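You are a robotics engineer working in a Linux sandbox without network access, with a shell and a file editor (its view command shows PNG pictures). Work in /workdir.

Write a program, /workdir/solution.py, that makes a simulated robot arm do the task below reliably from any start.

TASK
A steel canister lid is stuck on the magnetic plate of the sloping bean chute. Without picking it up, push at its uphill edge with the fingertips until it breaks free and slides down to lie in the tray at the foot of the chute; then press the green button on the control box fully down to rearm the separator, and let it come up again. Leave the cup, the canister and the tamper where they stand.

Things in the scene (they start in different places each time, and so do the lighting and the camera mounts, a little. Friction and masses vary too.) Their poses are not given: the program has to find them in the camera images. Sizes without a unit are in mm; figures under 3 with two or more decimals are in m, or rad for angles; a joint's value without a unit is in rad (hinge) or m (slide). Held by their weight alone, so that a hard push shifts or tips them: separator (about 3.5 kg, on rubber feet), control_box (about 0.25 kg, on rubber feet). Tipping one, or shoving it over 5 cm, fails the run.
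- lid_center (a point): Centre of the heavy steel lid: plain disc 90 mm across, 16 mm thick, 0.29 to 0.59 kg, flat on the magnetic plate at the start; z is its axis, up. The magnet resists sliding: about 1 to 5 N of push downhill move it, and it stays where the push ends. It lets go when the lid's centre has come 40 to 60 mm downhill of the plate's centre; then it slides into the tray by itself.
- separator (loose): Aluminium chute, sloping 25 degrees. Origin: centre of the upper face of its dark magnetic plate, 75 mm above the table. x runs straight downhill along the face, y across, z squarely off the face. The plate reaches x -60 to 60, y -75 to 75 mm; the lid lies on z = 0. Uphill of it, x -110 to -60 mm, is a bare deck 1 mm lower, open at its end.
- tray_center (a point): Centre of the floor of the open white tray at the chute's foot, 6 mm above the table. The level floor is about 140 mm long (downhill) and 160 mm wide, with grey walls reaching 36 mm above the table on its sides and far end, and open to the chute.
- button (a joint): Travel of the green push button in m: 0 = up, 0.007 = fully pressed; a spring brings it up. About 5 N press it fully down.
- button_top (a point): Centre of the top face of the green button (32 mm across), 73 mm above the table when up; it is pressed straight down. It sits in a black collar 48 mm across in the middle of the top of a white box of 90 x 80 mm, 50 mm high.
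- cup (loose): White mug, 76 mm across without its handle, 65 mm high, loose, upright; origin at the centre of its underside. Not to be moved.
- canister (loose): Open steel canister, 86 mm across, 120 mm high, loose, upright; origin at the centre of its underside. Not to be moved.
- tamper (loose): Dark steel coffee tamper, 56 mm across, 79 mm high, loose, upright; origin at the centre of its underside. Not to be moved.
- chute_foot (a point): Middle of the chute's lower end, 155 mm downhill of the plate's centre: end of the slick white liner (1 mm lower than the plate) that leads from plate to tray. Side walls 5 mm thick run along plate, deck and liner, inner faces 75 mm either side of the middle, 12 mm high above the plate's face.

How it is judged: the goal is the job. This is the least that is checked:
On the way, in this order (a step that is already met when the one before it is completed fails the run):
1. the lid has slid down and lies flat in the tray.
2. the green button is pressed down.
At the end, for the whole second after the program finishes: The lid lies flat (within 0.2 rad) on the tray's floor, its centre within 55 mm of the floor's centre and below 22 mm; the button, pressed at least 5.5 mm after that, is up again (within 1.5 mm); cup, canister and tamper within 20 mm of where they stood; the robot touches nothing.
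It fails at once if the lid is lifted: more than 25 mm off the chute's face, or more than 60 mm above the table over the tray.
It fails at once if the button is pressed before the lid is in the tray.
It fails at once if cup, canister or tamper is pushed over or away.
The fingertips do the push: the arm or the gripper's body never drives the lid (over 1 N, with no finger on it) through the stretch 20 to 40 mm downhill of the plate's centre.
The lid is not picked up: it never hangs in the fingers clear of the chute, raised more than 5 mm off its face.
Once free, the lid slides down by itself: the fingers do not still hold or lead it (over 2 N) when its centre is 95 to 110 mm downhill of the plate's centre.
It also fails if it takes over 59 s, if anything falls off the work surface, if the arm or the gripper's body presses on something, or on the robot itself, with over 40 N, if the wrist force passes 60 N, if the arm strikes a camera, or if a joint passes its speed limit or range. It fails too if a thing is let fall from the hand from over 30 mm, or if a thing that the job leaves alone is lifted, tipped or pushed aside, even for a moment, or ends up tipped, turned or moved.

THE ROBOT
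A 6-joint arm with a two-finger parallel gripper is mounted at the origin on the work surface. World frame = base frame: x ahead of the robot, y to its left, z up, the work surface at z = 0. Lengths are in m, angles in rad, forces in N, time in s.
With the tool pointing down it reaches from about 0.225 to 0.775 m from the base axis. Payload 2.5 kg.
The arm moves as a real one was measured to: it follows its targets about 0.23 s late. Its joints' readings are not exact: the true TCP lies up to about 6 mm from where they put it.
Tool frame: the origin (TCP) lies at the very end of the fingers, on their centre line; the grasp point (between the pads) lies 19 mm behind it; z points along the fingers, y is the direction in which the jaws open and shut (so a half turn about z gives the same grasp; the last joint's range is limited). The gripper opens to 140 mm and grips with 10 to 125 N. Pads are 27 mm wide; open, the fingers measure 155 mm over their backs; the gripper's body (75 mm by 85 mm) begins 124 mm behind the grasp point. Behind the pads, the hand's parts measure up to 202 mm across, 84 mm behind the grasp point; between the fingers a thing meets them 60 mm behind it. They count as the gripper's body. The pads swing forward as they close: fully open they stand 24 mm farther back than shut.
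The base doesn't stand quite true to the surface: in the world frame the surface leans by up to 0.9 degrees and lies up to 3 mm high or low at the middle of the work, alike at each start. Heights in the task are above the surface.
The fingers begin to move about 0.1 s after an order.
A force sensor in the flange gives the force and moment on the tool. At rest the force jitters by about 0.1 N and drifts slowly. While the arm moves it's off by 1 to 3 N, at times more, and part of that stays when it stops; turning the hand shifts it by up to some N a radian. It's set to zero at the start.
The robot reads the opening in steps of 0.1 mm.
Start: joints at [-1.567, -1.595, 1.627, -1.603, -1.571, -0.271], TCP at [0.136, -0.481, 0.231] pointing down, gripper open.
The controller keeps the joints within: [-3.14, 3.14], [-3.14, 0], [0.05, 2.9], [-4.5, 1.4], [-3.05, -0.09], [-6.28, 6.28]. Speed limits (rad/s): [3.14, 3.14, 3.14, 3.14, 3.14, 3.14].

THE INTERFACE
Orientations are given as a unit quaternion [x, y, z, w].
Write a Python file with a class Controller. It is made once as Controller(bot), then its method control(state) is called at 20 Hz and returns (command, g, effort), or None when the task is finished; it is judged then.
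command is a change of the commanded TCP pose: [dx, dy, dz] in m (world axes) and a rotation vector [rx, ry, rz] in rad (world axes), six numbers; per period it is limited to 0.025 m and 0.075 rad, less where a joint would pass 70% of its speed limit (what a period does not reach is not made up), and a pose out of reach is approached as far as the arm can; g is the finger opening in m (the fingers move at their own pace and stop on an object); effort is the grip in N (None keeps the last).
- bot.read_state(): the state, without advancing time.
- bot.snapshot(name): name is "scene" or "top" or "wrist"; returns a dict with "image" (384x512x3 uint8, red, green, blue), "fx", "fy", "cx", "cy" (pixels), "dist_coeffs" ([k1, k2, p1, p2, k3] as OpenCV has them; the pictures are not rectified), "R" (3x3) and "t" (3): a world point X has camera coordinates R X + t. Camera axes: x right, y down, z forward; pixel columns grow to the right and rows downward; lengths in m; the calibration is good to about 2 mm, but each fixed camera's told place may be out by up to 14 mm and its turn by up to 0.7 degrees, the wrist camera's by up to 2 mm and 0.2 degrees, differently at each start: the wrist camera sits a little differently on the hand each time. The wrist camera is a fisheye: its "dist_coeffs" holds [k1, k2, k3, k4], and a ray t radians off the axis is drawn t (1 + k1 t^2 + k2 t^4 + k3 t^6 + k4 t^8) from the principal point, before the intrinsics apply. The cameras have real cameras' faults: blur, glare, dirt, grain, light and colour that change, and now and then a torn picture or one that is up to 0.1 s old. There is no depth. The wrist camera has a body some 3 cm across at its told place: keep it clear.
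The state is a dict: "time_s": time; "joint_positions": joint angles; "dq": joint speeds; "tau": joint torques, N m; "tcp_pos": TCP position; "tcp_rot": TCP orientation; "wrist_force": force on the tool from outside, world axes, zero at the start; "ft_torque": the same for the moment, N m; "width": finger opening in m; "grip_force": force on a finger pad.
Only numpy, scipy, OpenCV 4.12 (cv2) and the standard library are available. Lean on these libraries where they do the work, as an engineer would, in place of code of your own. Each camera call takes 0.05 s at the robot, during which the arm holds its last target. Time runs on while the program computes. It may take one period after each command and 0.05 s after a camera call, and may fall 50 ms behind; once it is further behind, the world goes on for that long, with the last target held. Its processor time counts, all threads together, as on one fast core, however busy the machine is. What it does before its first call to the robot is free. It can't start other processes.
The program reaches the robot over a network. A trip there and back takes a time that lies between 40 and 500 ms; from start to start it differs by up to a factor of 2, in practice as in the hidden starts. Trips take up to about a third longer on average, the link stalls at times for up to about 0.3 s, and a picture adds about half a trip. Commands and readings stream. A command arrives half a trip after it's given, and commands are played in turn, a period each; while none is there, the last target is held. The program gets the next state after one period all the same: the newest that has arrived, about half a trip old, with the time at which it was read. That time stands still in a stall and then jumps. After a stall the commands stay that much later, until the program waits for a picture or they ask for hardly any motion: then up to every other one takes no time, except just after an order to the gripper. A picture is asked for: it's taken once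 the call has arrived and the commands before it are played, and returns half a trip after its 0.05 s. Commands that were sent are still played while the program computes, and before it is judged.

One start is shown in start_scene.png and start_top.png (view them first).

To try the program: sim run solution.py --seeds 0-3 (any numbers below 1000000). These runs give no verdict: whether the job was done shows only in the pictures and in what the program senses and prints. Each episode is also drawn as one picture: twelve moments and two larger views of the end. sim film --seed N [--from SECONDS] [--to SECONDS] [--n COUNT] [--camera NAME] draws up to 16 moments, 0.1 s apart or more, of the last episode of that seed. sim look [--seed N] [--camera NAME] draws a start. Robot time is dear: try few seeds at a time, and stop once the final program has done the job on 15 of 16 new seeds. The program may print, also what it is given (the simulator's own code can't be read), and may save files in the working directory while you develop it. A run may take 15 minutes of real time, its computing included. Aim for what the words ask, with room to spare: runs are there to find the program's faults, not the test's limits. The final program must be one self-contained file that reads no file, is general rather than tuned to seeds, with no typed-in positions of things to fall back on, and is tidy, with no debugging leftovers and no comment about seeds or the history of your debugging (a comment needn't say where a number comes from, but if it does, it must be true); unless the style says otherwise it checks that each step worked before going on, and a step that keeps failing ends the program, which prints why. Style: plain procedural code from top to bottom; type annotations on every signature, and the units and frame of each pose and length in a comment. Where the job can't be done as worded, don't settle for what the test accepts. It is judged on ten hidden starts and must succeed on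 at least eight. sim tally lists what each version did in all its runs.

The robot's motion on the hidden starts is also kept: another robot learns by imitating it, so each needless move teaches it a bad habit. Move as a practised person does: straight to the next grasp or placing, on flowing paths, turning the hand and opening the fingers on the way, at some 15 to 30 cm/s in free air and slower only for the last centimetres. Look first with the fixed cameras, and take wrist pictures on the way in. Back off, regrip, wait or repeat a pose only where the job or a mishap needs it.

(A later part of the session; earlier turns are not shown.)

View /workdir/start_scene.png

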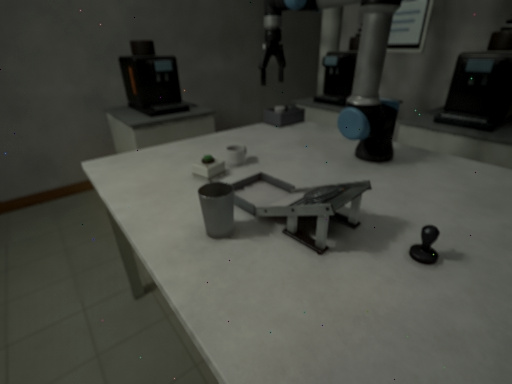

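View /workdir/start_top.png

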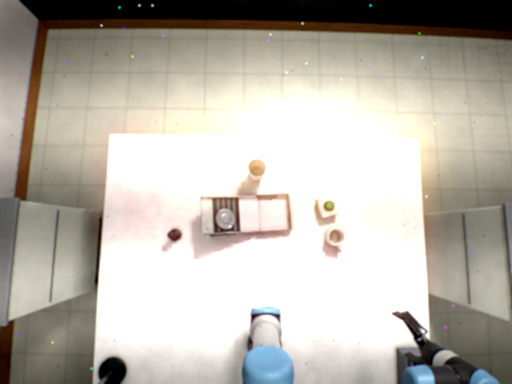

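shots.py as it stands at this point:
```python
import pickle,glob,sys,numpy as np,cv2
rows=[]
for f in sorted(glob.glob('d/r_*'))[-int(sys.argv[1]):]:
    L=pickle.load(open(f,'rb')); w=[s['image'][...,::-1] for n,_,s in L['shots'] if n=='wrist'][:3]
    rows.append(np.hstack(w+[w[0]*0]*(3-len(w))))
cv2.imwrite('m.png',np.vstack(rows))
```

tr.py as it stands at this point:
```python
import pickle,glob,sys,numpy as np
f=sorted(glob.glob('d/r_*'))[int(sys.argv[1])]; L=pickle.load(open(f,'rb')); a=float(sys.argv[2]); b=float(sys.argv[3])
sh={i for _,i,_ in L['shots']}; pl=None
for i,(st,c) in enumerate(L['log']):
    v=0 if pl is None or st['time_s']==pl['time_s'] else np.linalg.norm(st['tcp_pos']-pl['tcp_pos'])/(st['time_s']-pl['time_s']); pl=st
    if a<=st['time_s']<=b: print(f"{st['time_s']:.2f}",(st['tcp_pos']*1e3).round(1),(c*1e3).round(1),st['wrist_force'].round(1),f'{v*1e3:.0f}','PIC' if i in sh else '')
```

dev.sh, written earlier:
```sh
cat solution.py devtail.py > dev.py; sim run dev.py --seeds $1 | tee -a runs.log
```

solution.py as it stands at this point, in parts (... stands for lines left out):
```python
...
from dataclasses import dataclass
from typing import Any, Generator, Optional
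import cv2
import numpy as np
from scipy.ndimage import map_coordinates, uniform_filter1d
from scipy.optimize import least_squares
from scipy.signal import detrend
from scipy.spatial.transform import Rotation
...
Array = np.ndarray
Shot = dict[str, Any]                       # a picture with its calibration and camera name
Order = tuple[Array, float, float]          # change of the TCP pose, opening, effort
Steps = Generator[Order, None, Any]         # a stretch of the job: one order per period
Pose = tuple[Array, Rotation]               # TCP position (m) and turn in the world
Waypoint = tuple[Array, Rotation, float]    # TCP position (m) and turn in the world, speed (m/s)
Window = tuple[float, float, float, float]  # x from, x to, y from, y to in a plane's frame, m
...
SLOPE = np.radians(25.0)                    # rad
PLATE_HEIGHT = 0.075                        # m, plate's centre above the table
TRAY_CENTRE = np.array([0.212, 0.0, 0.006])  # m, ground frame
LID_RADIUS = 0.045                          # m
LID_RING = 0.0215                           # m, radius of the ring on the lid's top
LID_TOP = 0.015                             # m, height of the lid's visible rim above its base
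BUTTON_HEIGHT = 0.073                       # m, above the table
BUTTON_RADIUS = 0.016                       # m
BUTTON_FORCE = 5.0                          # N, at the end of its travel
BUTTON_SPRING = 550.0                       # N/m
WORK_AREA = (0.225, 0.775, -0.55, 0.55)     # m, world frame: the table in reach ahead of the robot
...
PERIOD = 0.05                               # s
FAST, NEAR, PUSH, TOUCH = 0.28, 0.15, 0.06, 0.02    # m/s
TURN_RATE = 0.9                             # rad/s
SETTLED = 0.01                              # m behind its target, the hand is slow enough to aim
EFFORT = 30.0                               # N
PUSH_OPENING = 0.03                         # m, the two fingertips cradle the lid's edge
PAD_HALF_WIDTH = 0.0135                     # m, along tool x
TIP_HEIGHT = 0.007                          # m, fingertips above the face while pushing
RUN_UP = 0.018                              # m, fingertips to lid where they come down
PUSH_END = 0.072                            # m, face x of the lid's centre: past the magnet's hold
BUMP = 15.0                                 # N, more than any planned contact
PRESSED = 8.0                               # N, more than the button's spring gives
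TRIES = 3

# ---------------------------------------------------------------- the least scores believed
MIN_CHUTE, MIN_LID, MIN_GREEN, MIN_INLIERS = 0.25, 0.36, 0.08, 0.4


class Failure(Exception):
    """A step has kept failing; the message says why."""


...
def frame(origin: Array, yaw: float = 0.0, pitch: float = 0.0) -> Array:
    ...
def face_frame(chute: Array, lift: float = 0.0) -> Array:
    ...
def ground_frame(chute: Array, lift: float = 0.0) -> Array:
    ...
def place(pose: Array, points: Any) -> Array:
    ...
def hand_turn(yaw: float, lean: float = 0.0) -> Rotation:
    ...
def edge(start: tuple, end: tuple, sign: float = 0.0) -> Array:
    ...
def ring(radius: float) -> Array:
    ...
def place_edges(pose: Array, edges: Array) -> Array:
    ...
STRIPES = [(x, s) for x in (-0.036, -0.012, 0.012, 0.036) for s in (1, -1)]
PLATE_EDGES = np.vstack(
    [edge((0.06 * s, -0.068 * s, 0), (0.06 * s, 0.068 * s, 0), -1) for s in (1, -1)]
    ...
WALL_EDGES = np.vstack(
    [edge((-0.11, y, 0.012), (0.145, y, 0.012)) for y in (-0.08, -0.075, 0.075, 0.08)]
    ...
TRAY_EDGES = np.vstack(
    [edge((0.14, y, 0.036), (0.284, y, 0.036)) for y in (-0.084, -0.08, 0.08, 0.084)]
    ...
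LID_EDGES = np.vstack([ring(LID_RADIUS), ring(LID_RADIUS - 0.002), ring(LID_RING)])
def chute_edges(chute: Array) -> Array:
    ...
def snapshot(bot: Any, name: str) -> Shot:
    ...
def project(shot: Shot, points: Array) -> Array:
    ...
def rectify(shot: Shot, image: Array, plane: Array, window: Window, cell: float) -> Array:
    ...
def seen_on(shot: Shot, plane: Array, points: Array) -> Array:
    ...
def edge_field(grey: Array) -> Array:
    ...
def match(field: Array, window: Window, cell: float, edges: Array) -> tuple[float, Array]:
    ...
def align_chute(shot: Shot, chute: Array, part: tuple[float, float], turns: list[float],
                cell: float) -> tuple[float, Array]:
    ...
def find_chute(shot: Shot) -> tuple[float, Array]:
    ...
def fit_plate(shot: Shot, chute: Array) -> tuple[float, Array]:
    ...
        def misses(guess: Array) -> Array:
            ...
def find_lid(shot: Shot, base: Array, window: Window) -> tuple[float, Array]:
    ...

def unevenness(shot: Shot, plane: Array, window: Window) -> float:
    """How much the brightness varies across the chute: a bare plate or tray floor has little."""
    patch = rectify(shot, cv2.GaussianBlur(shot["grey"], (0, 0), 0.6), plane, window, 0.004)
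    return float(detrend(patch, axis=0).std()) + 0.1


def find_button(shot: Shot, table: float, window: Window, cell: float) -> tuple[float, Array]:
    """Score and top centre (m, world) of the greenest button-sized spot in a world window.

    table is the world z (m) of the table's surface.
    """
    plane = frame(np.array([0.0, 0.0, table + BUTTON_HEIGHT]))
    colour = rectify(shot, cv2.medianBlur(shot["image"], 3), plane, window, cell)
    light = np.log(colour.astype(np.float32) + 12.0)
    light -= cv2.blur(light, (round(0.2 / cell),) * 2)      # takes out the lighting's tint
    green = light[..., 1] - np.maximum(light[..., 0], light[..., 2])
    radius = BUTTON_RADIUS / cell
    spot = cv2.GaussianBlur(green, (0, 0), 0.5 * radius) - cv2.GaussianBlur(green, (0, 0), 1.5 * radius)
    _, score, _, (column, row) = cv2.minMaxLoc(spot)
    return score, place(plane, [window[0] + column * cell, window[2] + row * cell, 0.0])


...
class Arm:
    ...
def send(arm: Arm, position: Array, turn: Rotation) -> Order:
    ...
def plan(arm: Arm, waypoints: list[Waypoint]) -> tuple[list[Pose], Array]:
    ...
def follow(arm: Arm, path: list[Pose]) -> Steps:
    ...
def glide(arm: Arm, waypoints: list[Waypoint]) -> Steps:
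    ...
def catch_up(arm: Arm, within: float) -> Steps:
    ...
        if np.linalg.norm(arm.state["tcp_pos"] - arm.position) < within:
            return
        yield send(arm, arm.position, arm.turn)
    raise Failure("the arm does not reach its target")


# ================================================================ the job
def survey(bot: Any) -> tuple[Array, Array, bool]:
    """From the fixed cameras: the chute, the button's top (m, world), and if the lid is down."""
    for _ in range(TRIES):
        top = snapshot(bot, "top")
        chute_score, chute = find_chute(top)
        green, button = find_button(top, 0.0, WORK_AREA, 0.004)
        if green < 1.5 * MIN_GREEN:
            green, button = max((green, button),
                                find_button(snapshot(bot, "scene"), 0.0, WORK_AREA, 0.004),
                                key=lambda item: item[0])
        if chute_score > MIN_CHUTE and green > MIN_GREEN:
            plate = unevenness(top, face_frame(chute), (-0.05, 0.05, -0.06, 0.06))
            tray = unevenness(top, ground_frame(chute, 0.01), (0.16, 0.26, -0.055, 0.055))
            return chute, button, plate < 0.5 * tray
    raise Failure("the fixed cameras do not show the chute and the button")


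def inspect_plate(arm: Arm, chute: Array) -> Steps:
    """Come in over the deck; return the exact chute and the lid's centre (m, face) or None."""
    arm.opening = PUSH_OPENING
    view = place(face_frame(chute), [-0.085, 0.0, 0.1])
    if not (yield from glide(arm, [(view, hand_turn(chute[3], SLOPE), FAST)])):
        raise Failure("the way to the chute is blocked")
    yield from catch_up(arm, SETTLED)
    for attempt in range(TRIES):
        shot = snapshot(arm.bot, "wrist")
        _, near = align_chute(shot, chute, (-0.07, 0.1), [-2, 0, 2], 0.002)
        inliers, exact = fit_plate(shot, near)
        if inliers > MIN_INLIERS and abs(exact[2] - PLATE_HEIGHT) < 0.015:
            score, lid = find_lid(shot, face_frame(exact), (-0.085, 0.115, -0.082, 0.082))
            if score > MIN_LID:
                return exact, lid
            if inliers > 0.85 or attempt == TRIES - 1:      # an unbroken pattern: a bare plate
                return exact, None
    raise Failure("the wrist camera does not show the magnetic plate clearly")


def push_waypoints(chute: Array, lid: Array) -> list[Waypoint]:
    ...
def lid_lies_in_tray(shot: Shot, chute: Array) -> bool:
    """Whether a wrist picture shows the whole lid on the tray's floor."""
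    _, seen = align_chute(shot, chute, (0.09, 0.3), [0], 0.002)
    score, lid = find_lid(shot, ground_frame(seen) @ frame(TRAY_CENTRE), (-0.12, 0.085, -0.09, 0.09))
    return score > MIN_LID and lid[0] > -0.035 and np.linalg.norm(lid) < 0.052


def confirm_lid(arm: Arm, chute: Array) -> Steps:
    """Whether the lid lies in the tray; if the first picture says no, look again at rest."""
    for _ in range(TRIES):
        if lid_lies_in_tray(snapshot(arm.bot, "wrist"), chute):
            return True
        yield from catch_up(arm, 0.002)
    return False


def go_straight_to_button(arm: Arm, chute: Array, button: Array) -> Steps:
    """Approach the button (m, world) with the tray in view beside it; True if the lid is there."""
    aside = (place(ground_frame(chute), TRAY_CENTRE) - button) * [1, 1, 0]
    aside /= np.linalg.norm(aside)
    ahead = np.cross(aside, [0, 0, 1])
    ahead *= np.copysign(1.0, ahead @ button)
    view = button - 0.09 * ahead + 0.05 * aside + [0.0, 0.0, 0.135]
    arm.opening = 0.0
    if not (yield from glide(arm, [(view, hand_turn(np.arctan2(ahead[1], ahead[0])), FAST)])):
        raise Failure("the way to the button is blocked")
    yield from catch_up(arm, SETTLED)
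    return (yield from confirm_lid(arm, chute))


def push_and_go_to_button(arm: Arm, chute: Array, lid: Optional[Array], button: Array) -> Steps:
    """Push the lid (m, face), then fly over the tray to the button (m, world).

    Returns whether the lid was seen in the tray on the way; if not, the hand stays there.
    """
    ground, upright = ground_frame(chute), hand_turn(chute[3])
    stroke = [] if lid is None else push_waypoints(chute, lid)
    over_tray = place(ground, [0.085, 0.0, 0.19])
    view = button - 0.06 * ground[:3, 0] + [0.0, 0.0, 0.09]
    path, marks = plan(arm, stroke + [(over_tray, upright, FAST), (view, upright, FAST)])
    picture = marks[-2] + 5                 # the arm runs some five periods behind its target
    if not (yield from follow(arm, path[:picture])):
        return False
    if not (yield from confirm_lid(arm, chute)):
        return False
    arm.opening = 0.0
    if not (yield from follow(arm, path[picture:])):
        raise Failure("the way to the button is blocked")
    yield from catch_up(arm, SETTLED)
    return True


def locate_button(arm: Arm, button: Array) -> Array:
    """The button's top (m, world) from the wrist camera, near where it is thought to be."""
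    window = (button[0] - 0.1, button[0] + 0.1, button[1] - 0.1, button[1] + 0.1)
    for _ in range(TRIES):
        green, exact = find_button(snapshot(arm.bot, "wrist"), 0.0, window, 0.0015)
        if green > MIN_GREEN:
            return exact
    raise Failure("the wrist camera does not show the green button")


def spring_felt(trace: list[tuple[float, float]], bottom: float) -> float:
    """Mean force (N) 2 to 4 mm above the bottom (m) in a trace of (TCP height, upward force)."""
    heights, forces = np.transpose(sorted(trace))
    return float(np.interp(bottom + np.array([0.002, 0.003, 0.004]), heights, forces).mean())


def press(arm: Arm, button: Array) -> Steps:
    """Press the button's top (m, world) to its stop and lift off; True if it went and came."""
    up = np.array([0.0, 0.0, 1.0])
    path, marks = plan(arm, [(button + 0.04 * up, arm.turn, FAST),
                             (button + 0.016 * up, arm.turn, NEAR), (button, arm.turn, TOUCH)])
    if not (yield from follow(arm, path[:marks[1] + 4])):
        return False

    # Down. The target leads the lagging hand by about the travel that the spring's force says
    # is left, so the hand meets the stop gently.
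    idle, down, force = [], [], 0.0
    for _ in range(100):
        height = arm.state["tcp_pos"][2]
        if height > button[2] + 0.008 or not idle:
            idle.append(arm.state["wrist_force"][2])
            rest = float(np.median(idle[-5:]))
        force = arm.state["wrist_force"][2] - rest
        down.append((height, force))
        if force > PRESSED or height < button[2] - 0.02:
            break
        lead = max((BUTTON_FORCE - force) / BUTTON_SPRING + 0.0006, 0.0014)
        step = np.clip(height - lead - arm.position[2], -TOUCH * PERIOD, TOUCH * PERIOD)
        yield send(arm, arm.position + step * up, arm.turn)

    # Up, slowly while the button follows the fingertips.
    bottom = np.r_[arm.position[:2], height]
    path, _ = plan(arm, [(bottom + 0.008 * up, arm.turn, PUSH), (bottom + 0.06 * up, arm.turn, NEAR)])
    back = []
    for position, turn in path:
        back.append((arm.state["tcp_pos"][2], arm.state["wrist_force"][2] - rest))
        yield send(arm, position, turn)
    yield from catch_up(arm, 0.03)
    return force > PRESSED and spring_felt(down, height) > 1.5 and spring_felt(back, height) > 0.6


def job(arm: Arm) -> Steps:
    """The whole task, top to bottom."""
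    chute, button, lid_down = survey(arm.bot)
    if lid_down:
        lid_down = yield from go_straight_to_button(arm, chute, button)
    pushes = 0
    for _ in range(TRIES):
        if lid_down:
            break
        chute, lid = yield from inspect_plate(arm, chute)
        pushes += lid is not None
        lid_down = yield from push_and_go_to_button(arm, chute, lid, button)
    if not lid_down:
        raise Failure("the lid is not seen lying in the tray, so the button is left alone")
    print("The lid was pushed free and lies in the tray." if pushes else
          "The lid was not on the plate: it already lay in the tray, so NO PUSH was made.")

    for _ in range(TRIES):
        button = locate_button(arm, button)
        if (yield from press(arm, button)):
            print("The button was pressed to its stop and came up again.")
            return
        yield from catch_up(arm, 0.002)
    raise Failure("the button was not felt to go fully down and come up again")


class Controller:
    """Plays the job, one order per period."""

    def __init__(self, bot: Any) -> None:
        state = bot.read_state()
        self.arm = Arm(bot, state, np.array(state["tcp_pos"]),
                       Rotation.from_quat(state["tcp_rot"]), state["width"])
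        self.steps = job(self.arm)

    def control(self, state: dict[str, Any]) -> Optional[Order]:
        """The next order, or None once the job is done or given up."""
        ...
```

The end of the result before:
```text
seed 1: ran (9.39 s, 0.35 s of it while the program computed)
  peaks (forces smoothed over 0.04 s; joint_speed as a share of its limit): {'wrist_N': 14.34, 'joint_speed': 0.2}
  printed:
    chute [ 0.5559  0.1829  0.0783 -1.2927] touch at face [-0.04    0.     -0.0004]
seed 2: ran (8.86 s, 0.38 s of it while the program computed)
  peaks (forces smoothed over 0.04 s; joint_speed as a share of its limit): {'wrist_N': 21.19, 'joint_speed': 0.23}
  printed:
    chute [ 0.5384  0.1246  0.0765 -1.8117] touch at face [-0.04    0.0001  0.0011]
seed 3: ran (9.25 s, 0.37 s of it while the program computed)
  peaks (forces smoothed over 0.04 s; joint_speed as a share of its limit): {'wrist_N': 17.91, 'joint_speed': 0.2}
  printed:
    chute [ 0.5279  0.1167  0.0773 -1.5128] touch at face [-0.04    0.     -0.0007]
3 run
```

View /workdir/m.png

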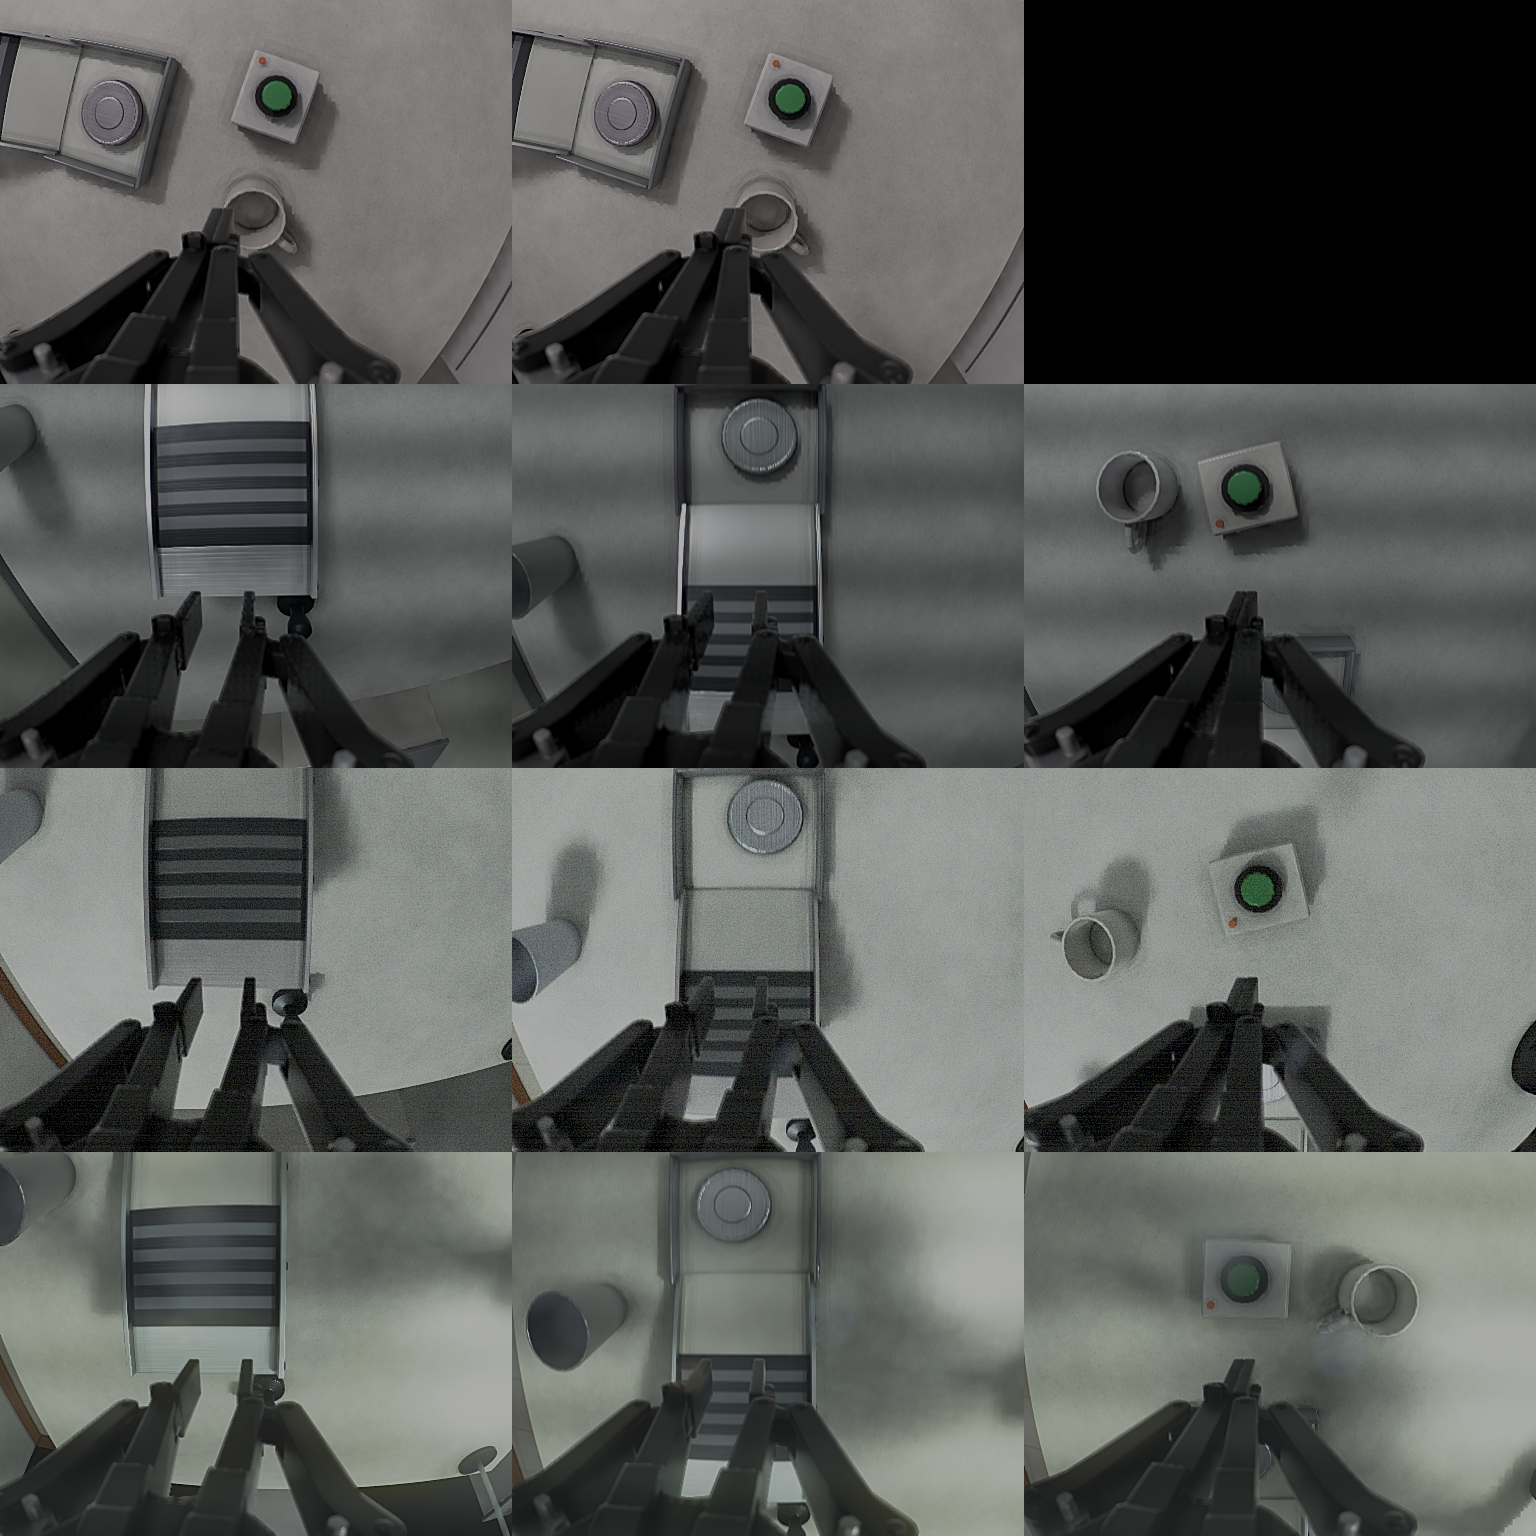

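```bash
cd /workdir; python3 - <<'E'
s=open('solution.py').read()
def rep(a,b):
    global s
    assert s.count(a)==1,a
    s=s.replace(a,b)
a=s.index('def survey'); b=s.index('def inspect_plate')
s=s[:a]+'''def lid_looks_down(top: Shot, chute: Array) -> bool:
    """Whether the top picture clearly shows a bare plate and something in the tray."""
    plate = unevenness(top, face_frame(chute), (-0.05, 0.05, -0.06, 0.06))
    tray = unevenness(top, ground_frame(chute, 0.01), (0.16, 0.26, -0.055, 0.055))
    return plate < 0.5 * tray


def survey(bot: Any) -> tuple[Array, Array, bool]:
    """From the fixed cameras: the chute, the button's top (m, world), and if the lid is down."""
    for _ in range(TRIES):
        top = snapshot(bot, "top")
        chute_score, chute = find_chute(top)
        green, button = find_button(top, WORK_AREA, 0.004)
        if green < CLEAR_GREEN:
            green, button = max((green, button),
                                find_button(snapshot(bot, "scene"), WORK_AREA, 0.004),
                                key=lambda item: item[0])
        if chute_score > MIN_CHUTE and green > MIN_GREEN:
            # The lid may have slid off by itself during the search, hence a fresh picture.
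            down = lid_looks_down(top, chute) or lid_looks_down(snapshot(bot, "top"), chute)
            return chute, button, down
    raise Failure("the fixed cameras do not show the chute and the button")


'''+s[b:]
rep('''MIN_CHUTE, MIN_LID, MIN_GREEN, MIN_INLIERS = 0.25, 0.36, 0.08, 0.4''','''MIN_CHUTE, MIN_LID, MIN_INLIERS = 0.25, 0.34, 0.35
MIN_GREEN, CLEAR_GREEN = 0.04, 0.15''')
rep('''shot: Shot, table: float, window: Window, cell: float) -> tuple[float, Array]:
    """Score and top centre (m, world) of the greenest button-sized spot in a world window.

    table is the world z (m) of the table's surface.
    """
    plane = frame(np.array([0.0, 0.0, table + BUTTON_HEIGHT]))''','''shot: Shot, window: Window, cell: float) -> tuple[float, Array]:
    """Score and top centre (m, world) of the greenest button-sized spot in a world window."""
    plane = frame(np.array([0.0, 0.0, BUTTON_HEIGHT]))''')
rep('''    spot = cv2.GaussianBlur(green, (0, 0), 0.5 * radius) - cv2.GaussianBlur(green, (0, 0), 1.5 * radius)
    _, score, _, (column, row) = cv2.minMaxLoc(spot)''','''    spot, around = (cv2.GaussianBlur(green, (0, 0), k * radius) for k in (0.5, 1.5))
    _, score, _, (column, row) = cv2.minMaxLoc(spot - around)''')
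a=s.index('def confirm_lid'); b=s.index('def spring_felt')
s=s[:a]+'''def confirm_lid(arm: Arm, chute: Array) -> Steps:
    """A wrist picture that shows the lid in the tray, or None; looks again at rest if need be."""
    for _ in range(TRIES):
        shot = snapshot(arm.bot, "wrist")
        if lid_lies_in_tray(shot, chute):
            return shot
        yield from catch_up(arm, 0.002)
    return None


def go_straight_to_button(arm: Arm, chute: Array, button: Array) -> Steps:
    """Approach the button (m, world) with the tray in view beside it.

    Returns a wrist picture of the button, or None if the lid is not in the tray after all.
    """
    aside = (place(ground_frame(chute), TRAY_CENTRE) - button) * [1, 1, 0]
    aside /= np.linalg.norm(aside)
    ahead = np.cross(aside, [0, 0, 1])
    ahead *= np.copysign(1.0, ahead @ button)
    view = button - 0.08 * ahead + 0.04 * aside + [0.0, 0.0, 0.125]
    arm.opening = 0.0
    if not (yield from glide(arm, [(view, hand_turn(np.arctan2(ahead[1], ahead[0])), FAST)])):
        raise Failure("the way to the button is blocked")
    yield from catch_up(arm, SETTLED)
    return (yield from confirm_lid(arm, chute))


def push_and_go_to_button(arm: Arm, chute: Array, lid: Optional[Array], button: Array) -> Steps:
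    """Push the lid (m, face) if there is one, then fly over the tray to the button (m, world).

    Returns a wrist picture of the button, or None if the lid was not seen in the tray on the way.
    """
    ground, upright = ground_frame(chute), hand_turn(chute[3])
    stroke = [] if lid is None else push_waypoints(chute, lid)
    over_tray = place(ground, [0.085, 0.0, 0.19])
    view = button - 0.06 * ground[:3, 0] + [0.0, 0.0, 0.09]
    path, marks = plan(arm, stroke + [(over_tray, upright, FAST), (view, upright, FAST)])
    picture = marks[-2] + 7                 # by then the lagging hand has the whole tray in view
    if not (yield from follow(arm, path[:picture])):
        return None
    if (yield from confirm_lid(arm, chute)) is None:
        return None
    arm.opening = 0.0
    if not (yield from follow(arm, path[picture:])):
        raise Failure("the way to the button is blocked")
    yield from catch_up(arm, SETTLED)
    return snapshot(arm.bot, "wrist")


'''+s[b:]
rep('''        step = np.clip(height - lead - arm.position[2], -TOUCH * PERIOD, TOUCH * PERIOD)
''','''        step = np.clip(height - lead - arm.position[2], -TOUCH * PERIOD,
                       TOUCH * PERIOD if force > 2.0 else 0.0)
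''')
rep("button + 0.016 * up","button + 0.012 * up")
rep("height > button[2] + 0.008","height > button[2] + 0.007")
rep("0.0006, 0.0014)","0.0006, 0.0016)")
rep("idle, down, force = [], [], 0.0","idle, down = [], []")
a=s.index('def job'); b=s.index('class Controller')
s=s[:a]+'''def job(arm: Arm) -> Steps:
    """The whole task, top to bottom."""
    chute, button, lid_down = survey(arm.bot)

    # The lid. A picture of the button is only had once the lid has been seen in the tray.
    shot, pushed = None, False
    if lid_down:
        shot = yield from go_straight_to_button(arm, chute, button)
    for _ in range(TRIES):
        if shot is None:
            chute, lid = yield from inspect_plate(arm, chute)
            pushed = pushed or lid is not None
            shot = yield from push_and_go_to_button(arm, chute, lid, button)
    if shot is None:
        raise Failure("the lid is not seen lying in the tray, so the button is left alone")
    print("The lid was pushed and lies in the tray." if pushed else
          "NO PUSH was made: the lid was not stuck on the plate but had slid into the tray.")

    # The button.
    near = (button[0] - 0.1, button[0] + 0.1, button[1] - 0.1, button[1] + 0.1)     # m, world
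    for _ in range(TRIES):
        green, button = find_button(shot, near, 0.0015)
        if green > MIN_GREEN and (yield from press(arm, button)):
            print("The button was pressed to its stop and came up again.")
            return
        yield from catch_up(arm, 0.002)
        shot = snapshot(arm.bot, "wrist")
    raise Failure("the button was not felt to go fully down and come up again"
                  if green > MIN_GREEN else "the wrist camera does not show the green button")


'''+s[b:]
open('solution.py','w').write(s)
E
for s in 9 16 21 24 30 35 46 56; do bash dev.sh $s; done | grep -v -e drawn -e '^1 run' -e pkl -e printed; python3 shots.py 8
```

View /workdir/m.png

```text
seed 9: ran (10.95 s, 0.38 s of it while the program computed)
  peaks (forces smoothed over 0.04 s; joint_speed as a share of its limit): {'wrist_N': 11.92, 'joint_speed': 0.23}
       find_chute [0.5924, [0.5835, 0.132, 0.075, -1.4312]]
       find_button [0.3856, [0.613, -0.27, 0.073]]
       align_chute [0.8829, [0.5719, 0.1208, 0.075, -1.3963]]
       fit_plate [0.9691, [0.5738, 0.121, 0.0771, -1.3988]]
       find_lid [0.248, [-0.015, -0.034]]
       align_chute [0.6189, [0.5735, 0.123, 0.0771, -1.3988]]
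       find_lid [0.7184, [0.016, 0.014]]
    NO PUSH was made: the lid was not stuck on the plate but had slid into the tray.
       find_button [0.2472, [0.6015, -0.283, 0.073]]
       spring_felt [3.4014]
       spring_felt [2.2027]
    The button was pressed to its stop and came up again.
seed 16: ran (13.89 s, 0.34 s of it while the program computed)
  peaks (forces smoothed over 0.04 s; joint_speed as a share of its limit): {'wrist_N': 21.13, 'joint_speed': 0.24}
       find_chute [0.4563, [0.5428, 0.129, 0.075, -1.6406]]
       find_button [0.2079, [0.433, -0.286, 0.073]]
       align_chute [0.5393, [0.5595, 0.1379, 0.075, -1.6406]]
       fit_plate [0.5478, [0.5577, 0.1362, 0.0781, -1.6519]]
       find_lid [0.5687, [-0.018, -0.022]]
       align_chute [0.7353, [0.5557, 0.1363, 0.0781, -1.6519]]
       find_lid [0.6709, [0.014, -0.022]]
    The lid was pushed and lies in the tray.
       find_button [0.2503, [0.4425, -0.2825, 0.073]]
       spring_felt [3.1168]
       spring_felt [2.2835]
    The button was pressed to its stop and came up again.
seed 21: ran (14.09 s, 0.38 s of it while the program computed)
  peaks (forces smoothed over 0.04 s; joint_speed as a share of its limit): {'wrist_N': 11.84, 'joint_speed': 0.25}
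       find_chute [0.4623, [0.5795, 0.166, 0.075, -1.7977]]
       find_button [0.5761, [0.645, -0.298, 0.073]]
       align_chute [0.5934, [0.5677, 0.1502, 0.075, -1.7977]]
       fit_plate [0.6264, [0.5689, 0.1512, 0.0772, -1.8105]]
       find_lid [0.6192, [-0.018, 0.019]]
       align_chute [0.5296, [0.5689, 0.1512, 0.0772, -1.8105]]
       find_lid [0.6361, [0.008, 0.017]]
    The lid was pushed and lies in the tray.
       find_button [0.2563, [0.641, -0.314, 0.073]]
       spring_felt [3.153]
       spring_felt [2.3408]
    The button was pressed to its stop and came up again.
seed 24: ran (14.18 s, 0.34 s of it while the program computed)
  peaks (forces smoothed over 0.04 s; joint_speed as a share of its limit): {'wrist_N': 13.29, 'joint_speed': 0.23}
       find_chute [0.398, [0.5275, 0.1524, 0.075, -1.5359]]
       find_button [0.6999, [0.629, -0.298, 0.073]]
       align_chute [0.6883, [0.5452, 0.1314, 0.075, -1.5708]]
       fit_plate [0.6573, [0.5447, 0.1328, 0.0746, -1.5582]]
       find_lid [0.7216, [-0.02, 0.003]]
       align_chute [0.8569, [0.5387, 0.1327, 0.0746, -1.5582]]
       find_lid [0.8184, [0.017, 0.006]]
    The lid was pushed and lies in the tray.
       find_button [0.2576, [0.6415, -0.326, 0.073]]
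       spring_felt [3.7431]
       spring_felt [2.4583]
    The button was pressed to its stop and came up again.
seed 30: ran (14.35 s, 0.38 s of it while the program computed)
  peaks (forces smoothed over 0.04 s; joint_speed as a share of its limit): {'wrist_N': 13.67, 'joint_speed': 0.23}
       find_chute [0.5032, [0.5246, 0.1334, 0.075, -1.501]]
       find_button [0.3183, [0.625, -0.294, 0.073]]
       align_chute [0.6452, [0.5393, 0.137, 0.075, -1.5359]]
       fit_plate [0.6545, [0.5375, 0.1371, 0.0745, -1.5072]]
       find_lid [0.6941, [-0.015, 0.013]]
       align_chute [0.8185, [0.5356, 0.135, 0.0745, -1.5072]]
       find_lid [0.6746, [0.015, 0.016]]
    The lid was pushed and lies in the tray.
       find_button [0.2452, [0.6375, -0.3025, 0.073]]
       spring_felt [3.7307]
       spring_felt [2.2495]
    The button was pressed to its stop and came up again.
seed 35: ran (14.64 s, 0.37 s of it while the program computed)
  peaks (forces smoothed over 0.04 s; joint_speed as a share of its limit): {'wrist_N': 13.63, 'joint_speed': 0.21}
       find_chute [0.4002, [0.5358, 0.1398, 0.075, -1.309]]
       find_button [0.4915, [0.641, -0.302, 0.073]]
       align_chute [0.599, [0.5441, 0.1399, 0.075, -1.309]]
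       fit_plate [0.7331, [0.5424, 0.1398, 0.0761, -1.2914]]
       find_lid [0.5213, [-0.032, -0.021]]
       align_chute [0.6584, [0.5405, 0.1393, 0.0761, -1.2914]]
       find_lid [0.5289, [0.009, -0.019]]
    The lid was pushed and lies in the tray.
       find_button [0.2649, [0.64, -0.306, 0.073]]
       spring_felt [3.3581]
       spring_felt [2.7986]
    The button was pressed to its stop and came up again.
seed 46: ran (7.98 s, 0.33 s of it while the program computed)
  peaks (forces smoothed over 0.04 s; joint_speed as a share of its limit): {'wrist_N': 13.3, 'joint_speed': 0.16}
       find_chute [0.3293, [0.567, 0.0998, 0.075, -1.4835]]
       find_button [0.0835, [0.501, 0.166, 0.073]]
       find_button [0.2414, [0.661, -0.258, 0.073]]
       align_chute [0.5158, [0.5729, 0.1003, 0.075, -1.4835]]
       find_lid [0.4702, [0.017, -0.014]]
    NO PUSH was made: the lid was not stuck on the plate but had slid into the tray.
       find_button [0.2275, [0.636, -0.319, 0.073]]
       spring_felt [3.188]
       spring_felt [1.8158]
    The button was pressed to its stop and came up again.
seed 56: ran (11.56 s, 0.36 s of it while the program computed)
  peaks (forces smoothed over 0.04 s; joint_speed as a share of its limit): {'wrist_N': 13.19, 'joint_speed': 0.22}
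       find_chute [0.8105, [0.5704, 0.0898, 0.075, -1.4486]]
       find_button [0.3823, [0.641, -0.326, 0.073]]
       align_chute [0.8946, [0.5644, 0.0977, 0.075, -1.4137]]
       fit_plate [0.9803, [0.5652, 0.0963, 0.0749, -1.4294]]
       find_lid [0.2375, [-0.015, 0.033]]
       align_chute [0.5158, [0.5816, 0.0805, 0.0749, -1.4294]]
       find_lid [0.6608, [0.005, -0.025]]
    NO PUSH was made: the lid was not stuck on the plate but had slid into the tray.
       find_button [0.2528, [0.6355, -0.324, 0.073]]
       spring_felt [3.9869]
       spring_felt [2.9839]
    The button was pressed to its stop and came up again.
```

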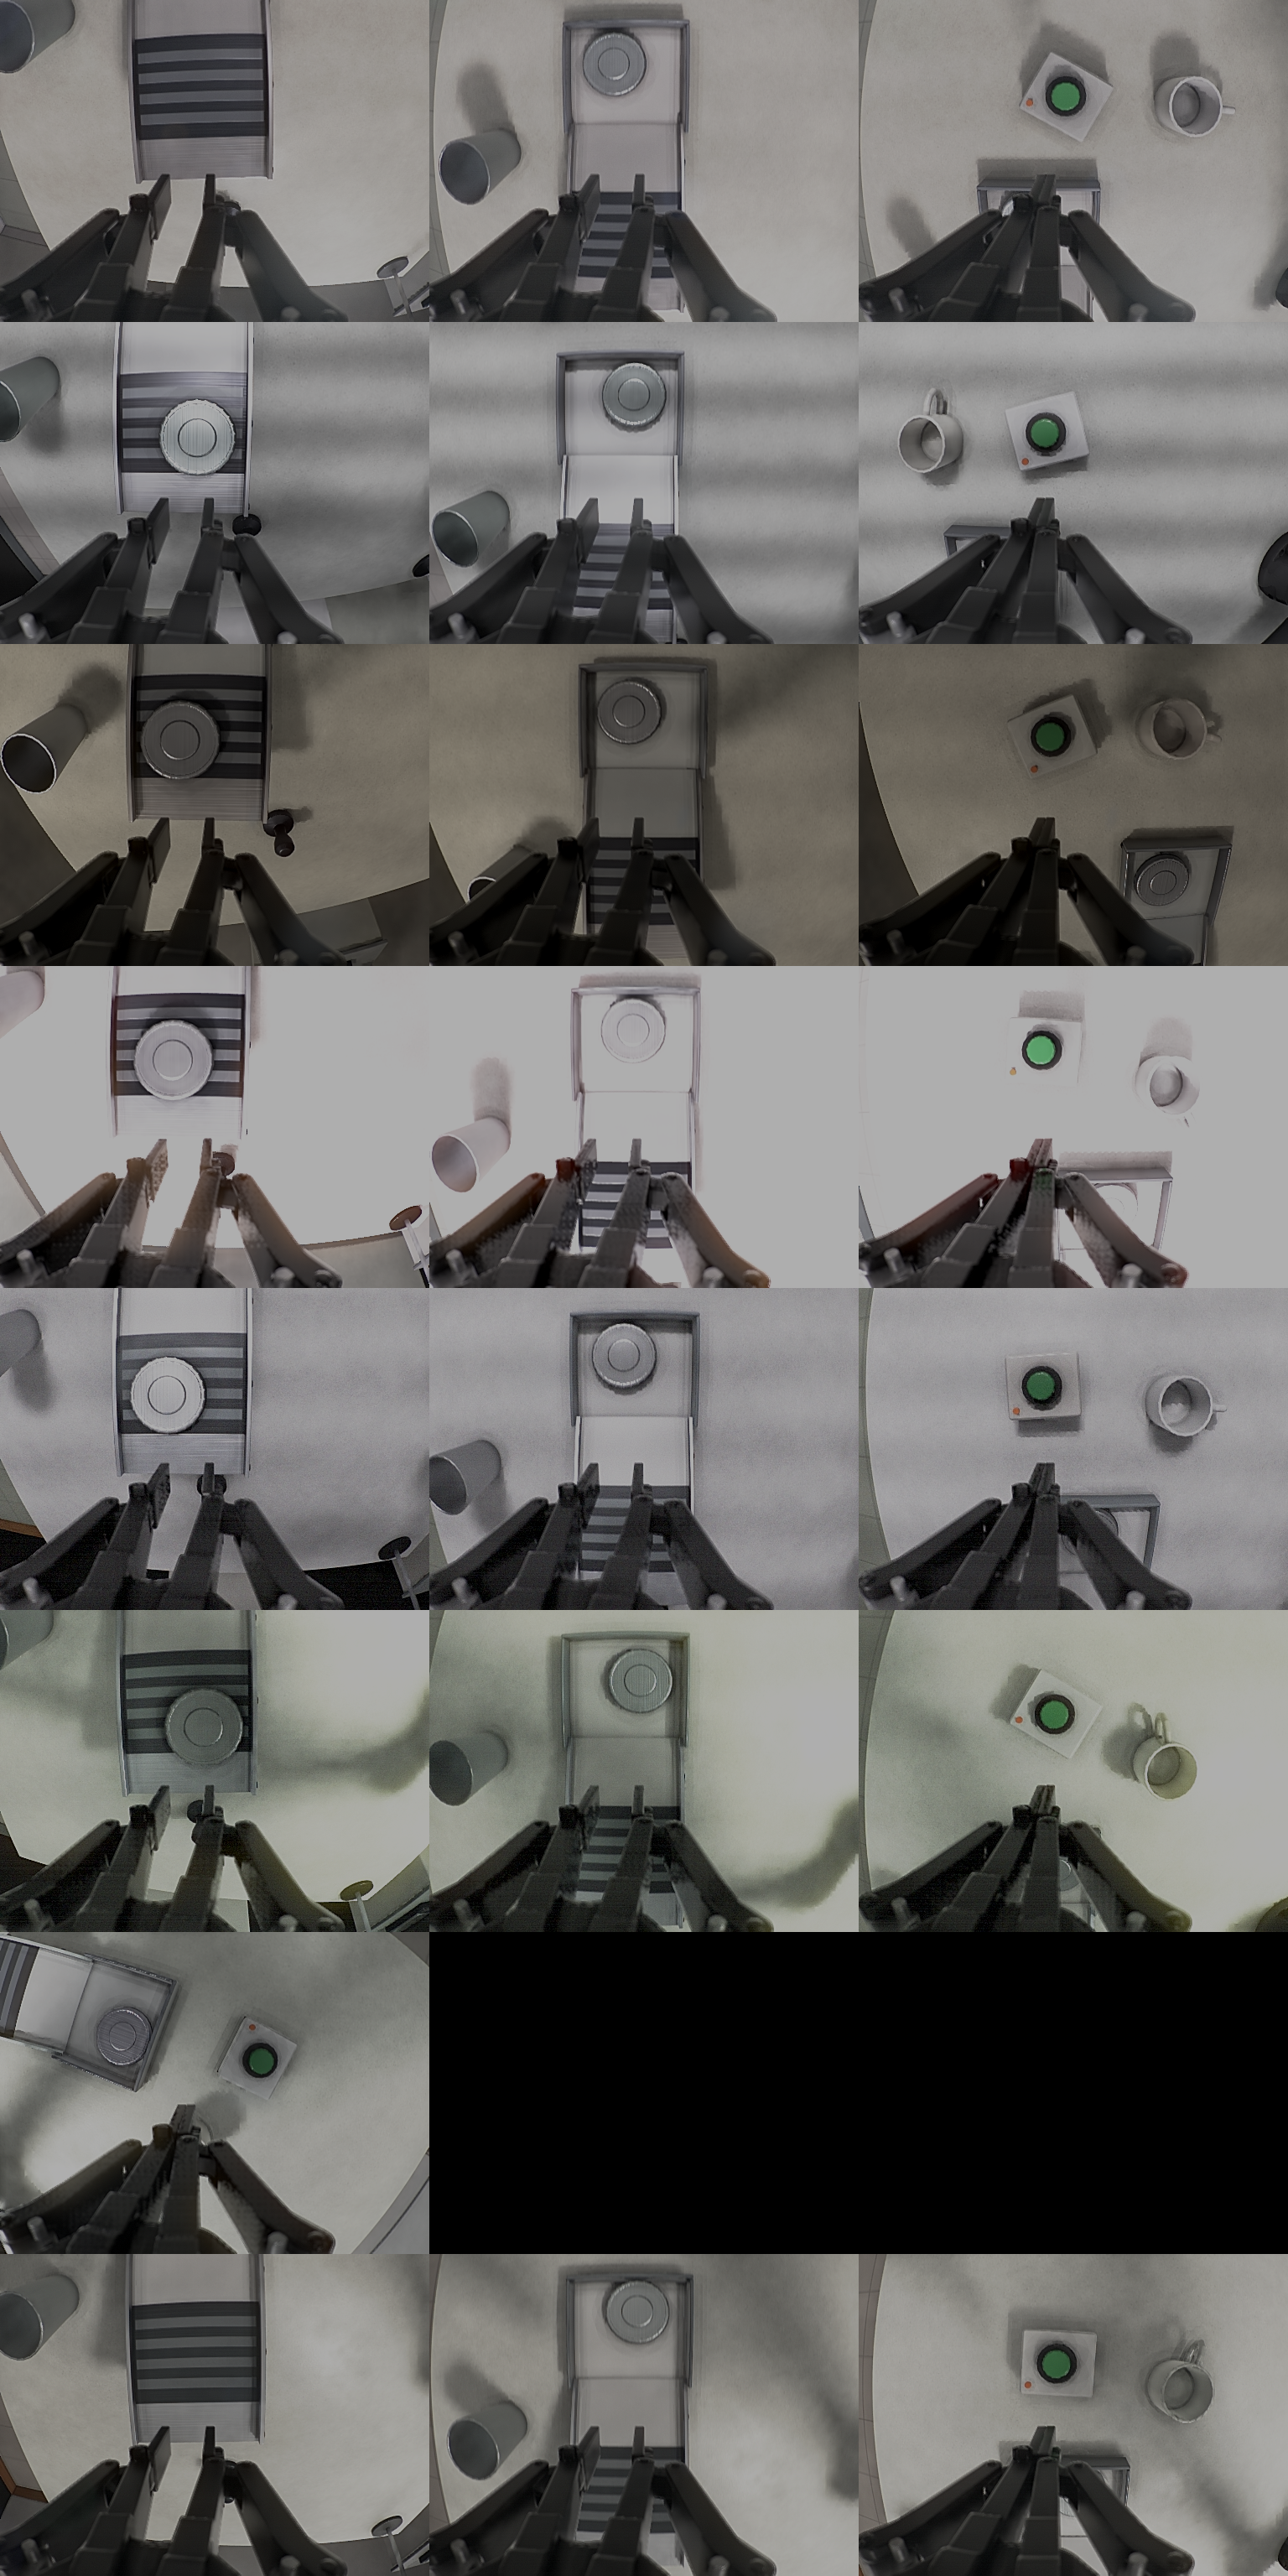

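```bash
cd /workdir; cat > ft.py <<'E'
import pickle,glob,sys,numpy as np,solution as S
for f in sorted(glob.glob('d/r_*'))[-int(sys.argv[1]):]:
    L=pickle.load(open(f,'rb')); P=np.array([s['tcp_pos'] for s,_ in L['log']]); F=np.array([s['wrist_force'] for s,_ in L['log']]); T=np.array([s['time_s'] for s,_ in L['log']])
    fit=[r for n,_,r in L['calls'] if n=='fit_plate']; b=[r for n,_,r in L['calls'] if n=='find_button'][-1][1]
    nb=np.linalg.norm(P-b,axis=1)<.03; k=np.argmax(F[:,2]*nb)
    print(f[-12:],'pics',[n[0] for n,_,_ in L['shots']],f'button peak {np.linalg.norm(F[k]):.0f} N bottom z {P[nb,2].min()*1e3:.1f}; elsewhere max {np.linalg.norm(F[~nb],axis=1).max():.1f}')
    if fit:
        A=S.face_frame(fit[0][1]); q=S.place(np.linalg.inv(A),P); m=(q[:,2]<.012)&(q[:,0]<.05)&(abs(q[:,1])<.07)&(q[:,0]>-.13)
        if m.any():
            g=(F[m]-F[m][:3].mean(0))@A[:3,:3]
            print('   lid x',((q[m,0]+.056)*1e3).round().astype(int)[::2].tolist()); print('   push ',(-g[:,0]).round(1)[::2].tolist(),'max normal',g[:,2].max().round(1))
E
python3 ft.py 8; python3 tr.py -7 10.6 12.6
```

```text
0996.287.pkl pics ['t', 't', 'w', 'w', 'w'] button peak 12 N bottom z 66.2; elsewhere max 2.5
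1011.156.pkl pics ['t', 't', 'w', 'w', 'w'] button peak 22 N bottom z 65.3; elsewhere max 3.0
   lid x [-33, -29, -24, -19, -13, -7, -1, 5, 11, 17, 23, 29, 35, 41, 47, 53, 59, 65]
   push  [-0.3, -0.1, 0.3, 0.4, -0.2, 0.3, 0.5, -0.0, -0.0, 0.5, -0.1, -0.2, 0.1, -0.0, -0.1, -0.1, 0.2, -0.2] max normal 0.2
1026.933.pkl pics ['t', 't', 'w', 'w', 'w'] button peak 13 N bottom z 66.3; elsewhere max 2.1
   lid x [-32, -28, -22, -17, -11, -5, 1, 7, 13, 19, 25, 31, 37, 43, 48, 55, 61, 66]
   push  [0.1, -0.0, -0.1, 0.3, -0.5, -0.5, -0.1, 0.1, -0.8, 0.1, -0.5, -0.3, -0.2, -0.2, -0.1, -0.1, -0.4, -0.1] max normal 0.7
1042.507.pkl pics ['t', 't', 'w', 'w', 'w'] button peak 14 N bottom z 66.2; elsewhere max 2.8
   lid x [-35, -31, -26, -20, -14, -8, -2, 4, 10, 16, 22, 28, 34, 40, 46, 52, 58, 63]
   push  [0.2, -0.2, 0.4, 1.0, 0.1, 0.1, 0.3, -0.3, -0.3, -0.6, 0.0, 0.1, 0.3, -0.2, 0.1, -0.4, -0.0, 0.2] max normal 0.7
1057.333.pkl pics ['t', 't', 'w', 'w', 'w'] button peak 14 N bottom z 66.3; elsewhere max 2.6
   lid x [-29, -25, -20, -15, -9, -3, 3, 9, 15, 21, 27, 33, 39, 45, 51, 57, 63]
   push  [-0.1, 0.2, 0.3, -0.1, 0.4, 0.2, -0.3, 0.2, -0.6, 0.0, 0.6, 0.5, -0.2, -0.1, -0.0, 0.1, -0.1] max normal 0.9
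1072.924.pkl pics ['t', 't', 'w', 'w', 'w'] button peak 15 N bottom z 66.3; elsewhere max 3.4
   lid x [-46, -42, -37, -31, -25, -19, -13, -8, -2, 4, 10, 16, 22, 28, 34, 40, 46, 52, 58, 64]
   push  [0.1, 0.1, 0.2, -0.7, -0.7, 0.1, -0.3, -0.2, -0.1, 0.6, 0.1, -0.8, -0.1, 0.1, -0.3, -0.6, -0.3, -0.1, 0.2, -0.2] max normal 0.2
1083.890.pkl pics ['t', 's', 'w'] button peak 14 N bottom z 66.2; elsewhere max 3.3
1096.380.pkl pics ['t', 't', 'w', 'w', 'w'] button peak 14 N bottom z 66.1; elsewhere max 2.7
10.62 [ 442.5 -282.3   81.8] [ 442.5 -282.5   75.2] [-1.2 -0.1  0.6] 20 
10.68 [ 442.5 -282.4   80.7] [ 442.5 -282.5   74.2] [-1.   0.2  0.7] 19 
10.72 [ 442.5 -282.4   79.9] [ 442.5 -282.5   73.2] [-1.1  0.   0.8] 19 
10.78 [ 442.5 -282.4   78.9] [ 442.5 -282.5   72.2] [-1.1  0.   0.7] 19 
10.83 [ 442.5 -282.5   77.8] [ 442.5 -282.5   71.2] [-1.2  0.   0.7] 19 
10.88 [ 442.5 -282.5   76.8] [ 442.5 -282.5   70.2] [-1.3  0.   1.2] 20 
10.93 [ 442.5 -282.5   75.8] [ 442.5 -282.5   69.2] [-1.3  0.5  0.9] 20 
10.98 [ 442.5 -282.5   74.8] [ 442.5 -282.5   68.2] [-1.4  0.2  0.8] 20 
11.03 [ 442.5 -282.5   73.8] [ 442.5 -282.5   67.2] [-1.4  0.3  0.5] 20 
11.08 [ 442.5 -282.5   72.8] [ 442.5 -282.5   66.2] [-1.5 -0.1  0.2] 20 
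11.13 [ 442.5 -282.5   71.9] [ 442.5 -282.5   65.2] [-1.6  0.6  2.1] 19 
11.18 [ 442.5 -282.5   70.9] [ 442.5 -282.5   64.8] [-1.8  0.9  2.6] 19 
11.23 [ 442.5 -282.5   69.9] [ 442.5 -282.5   65. ] [-1.9  1.   3.2] 19 
11.28 [ 442.6 -282.5   69.1] [ 442.5 -282.5   64.8] [-1.9  1.   3.6] 19 
11.33 [ 442.6 -282.5   68. ] [ 442.5 -282.5   64. ] [-1.6  1.6  3.7] 19 
11.38 [ 442.6 -282.5   67.2] [ 442.5 -282.5   64. ] [-1.9  1.9  4.2] 17 
11.43 [ 442.6 -282.5   66.6] [ 442.5 -282.5   63.6] [-2.   1.3  4.3] 12 
11.47 [ 442.6 -282.5   66.2] [ 442.5 -282.5   64.3] [-2.   1.7  4.9] 10 
11.53 [ 442.6 -282.5   65.6] [ 442.5 -282.5   64. ] [-2.1  1.8  5.6] 9 
11.58 [ 442.7 -282.6   65.4] [ 442.5 -282.5   64.1] [-4.4  4.  14.1] 5 
11.63 [ 442.7 -282.6   65.3] [ 442.5 -282.5   64.5] [-5.7  5.  18.1] 2 
11.68 [ 442.7 -282.6   65.3] [ 442.5 -282.5   65.2] [-6.2  5.4 18.9] 1 
11.73 [ 442.7 -282.6   65.3] [ 442.5 -282.5   66.6] [-6.5  5.8 20. ] 1 
11.78 [ 442.7 -282.7   65.3] [ 442.5 -282.5   68.9] [-6.6  6.  20. ] 0 
11.82 [ 442.7 -282.7   65.3] [ 442.5 -282.5   72.2] [-6.5  5.5 19. ] 1 
11.88 [ 442.7 -282.6   65.4] [ 442.5 -282.5   76.5] [-5.3  4.6 14.9] 2 
11.93 [ 442.6 -282.5   65.7] [ 442.5 -282.5   82. ] [-3.   2.4  5. ] 5 
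11.98 [ 442.5 -282.5   66.3] [ 442.5 -282.5   88.3] [-2.4  1.5  4. ] 13 
12.03 [ 442.5 -282.5   67.4] [ 442.5 -282.5   95.2] [-2.1  1.6  3.4] 27 
12.07 [ 442.5 -282.5   69.5] [ 442.5 -282.5  102.2] [-2.2  1.2  2.3] 40 
12.13 [ 442.5 -282.5   72.8] [ 442.5 -282.5  108.8] [-1.4  0.2 -0.6] 58 
12.18 [ 442.5 -282.5   76.6] [ 442.5 -282.5  114.6] [-1.6  0.2 -0.9] 76 
12.22 [ 442.5 -282.5   80.5] [ 442.5 -282.5  119.1] [-1.5  0.3 -0.2] 92 
12.28 [ 442.6 -282.6   86.7] [ 442.5 -282.5  122.2] [-1.2  0.3 -0.4] 106 
12.33 [ 442.6 -282.6   92.5] [ 442.5 -282.5  124.1] [-1.3  0.   0.2] 116 
12.38 [ 442.7 -282.7   98.4] [ 442.5 -282.5  125.1] [-1.4 -0.3 -0.1] 118 
12.43 [ 442.7 -282.7  103.1] [ 442.5 -282.5  125.4] [-1.6 -0.3  0. ] 114 
12.47 [ 442.7 -282.8  108.4] [ 442.5 -282.5  125.4] [-1.4 -0.4  0.1] 105 
12.53 [ 442.7 -282.8  113.5] [ 442.5 -282.5  125.4] [-1.2 -0.5  0.1] 88
```

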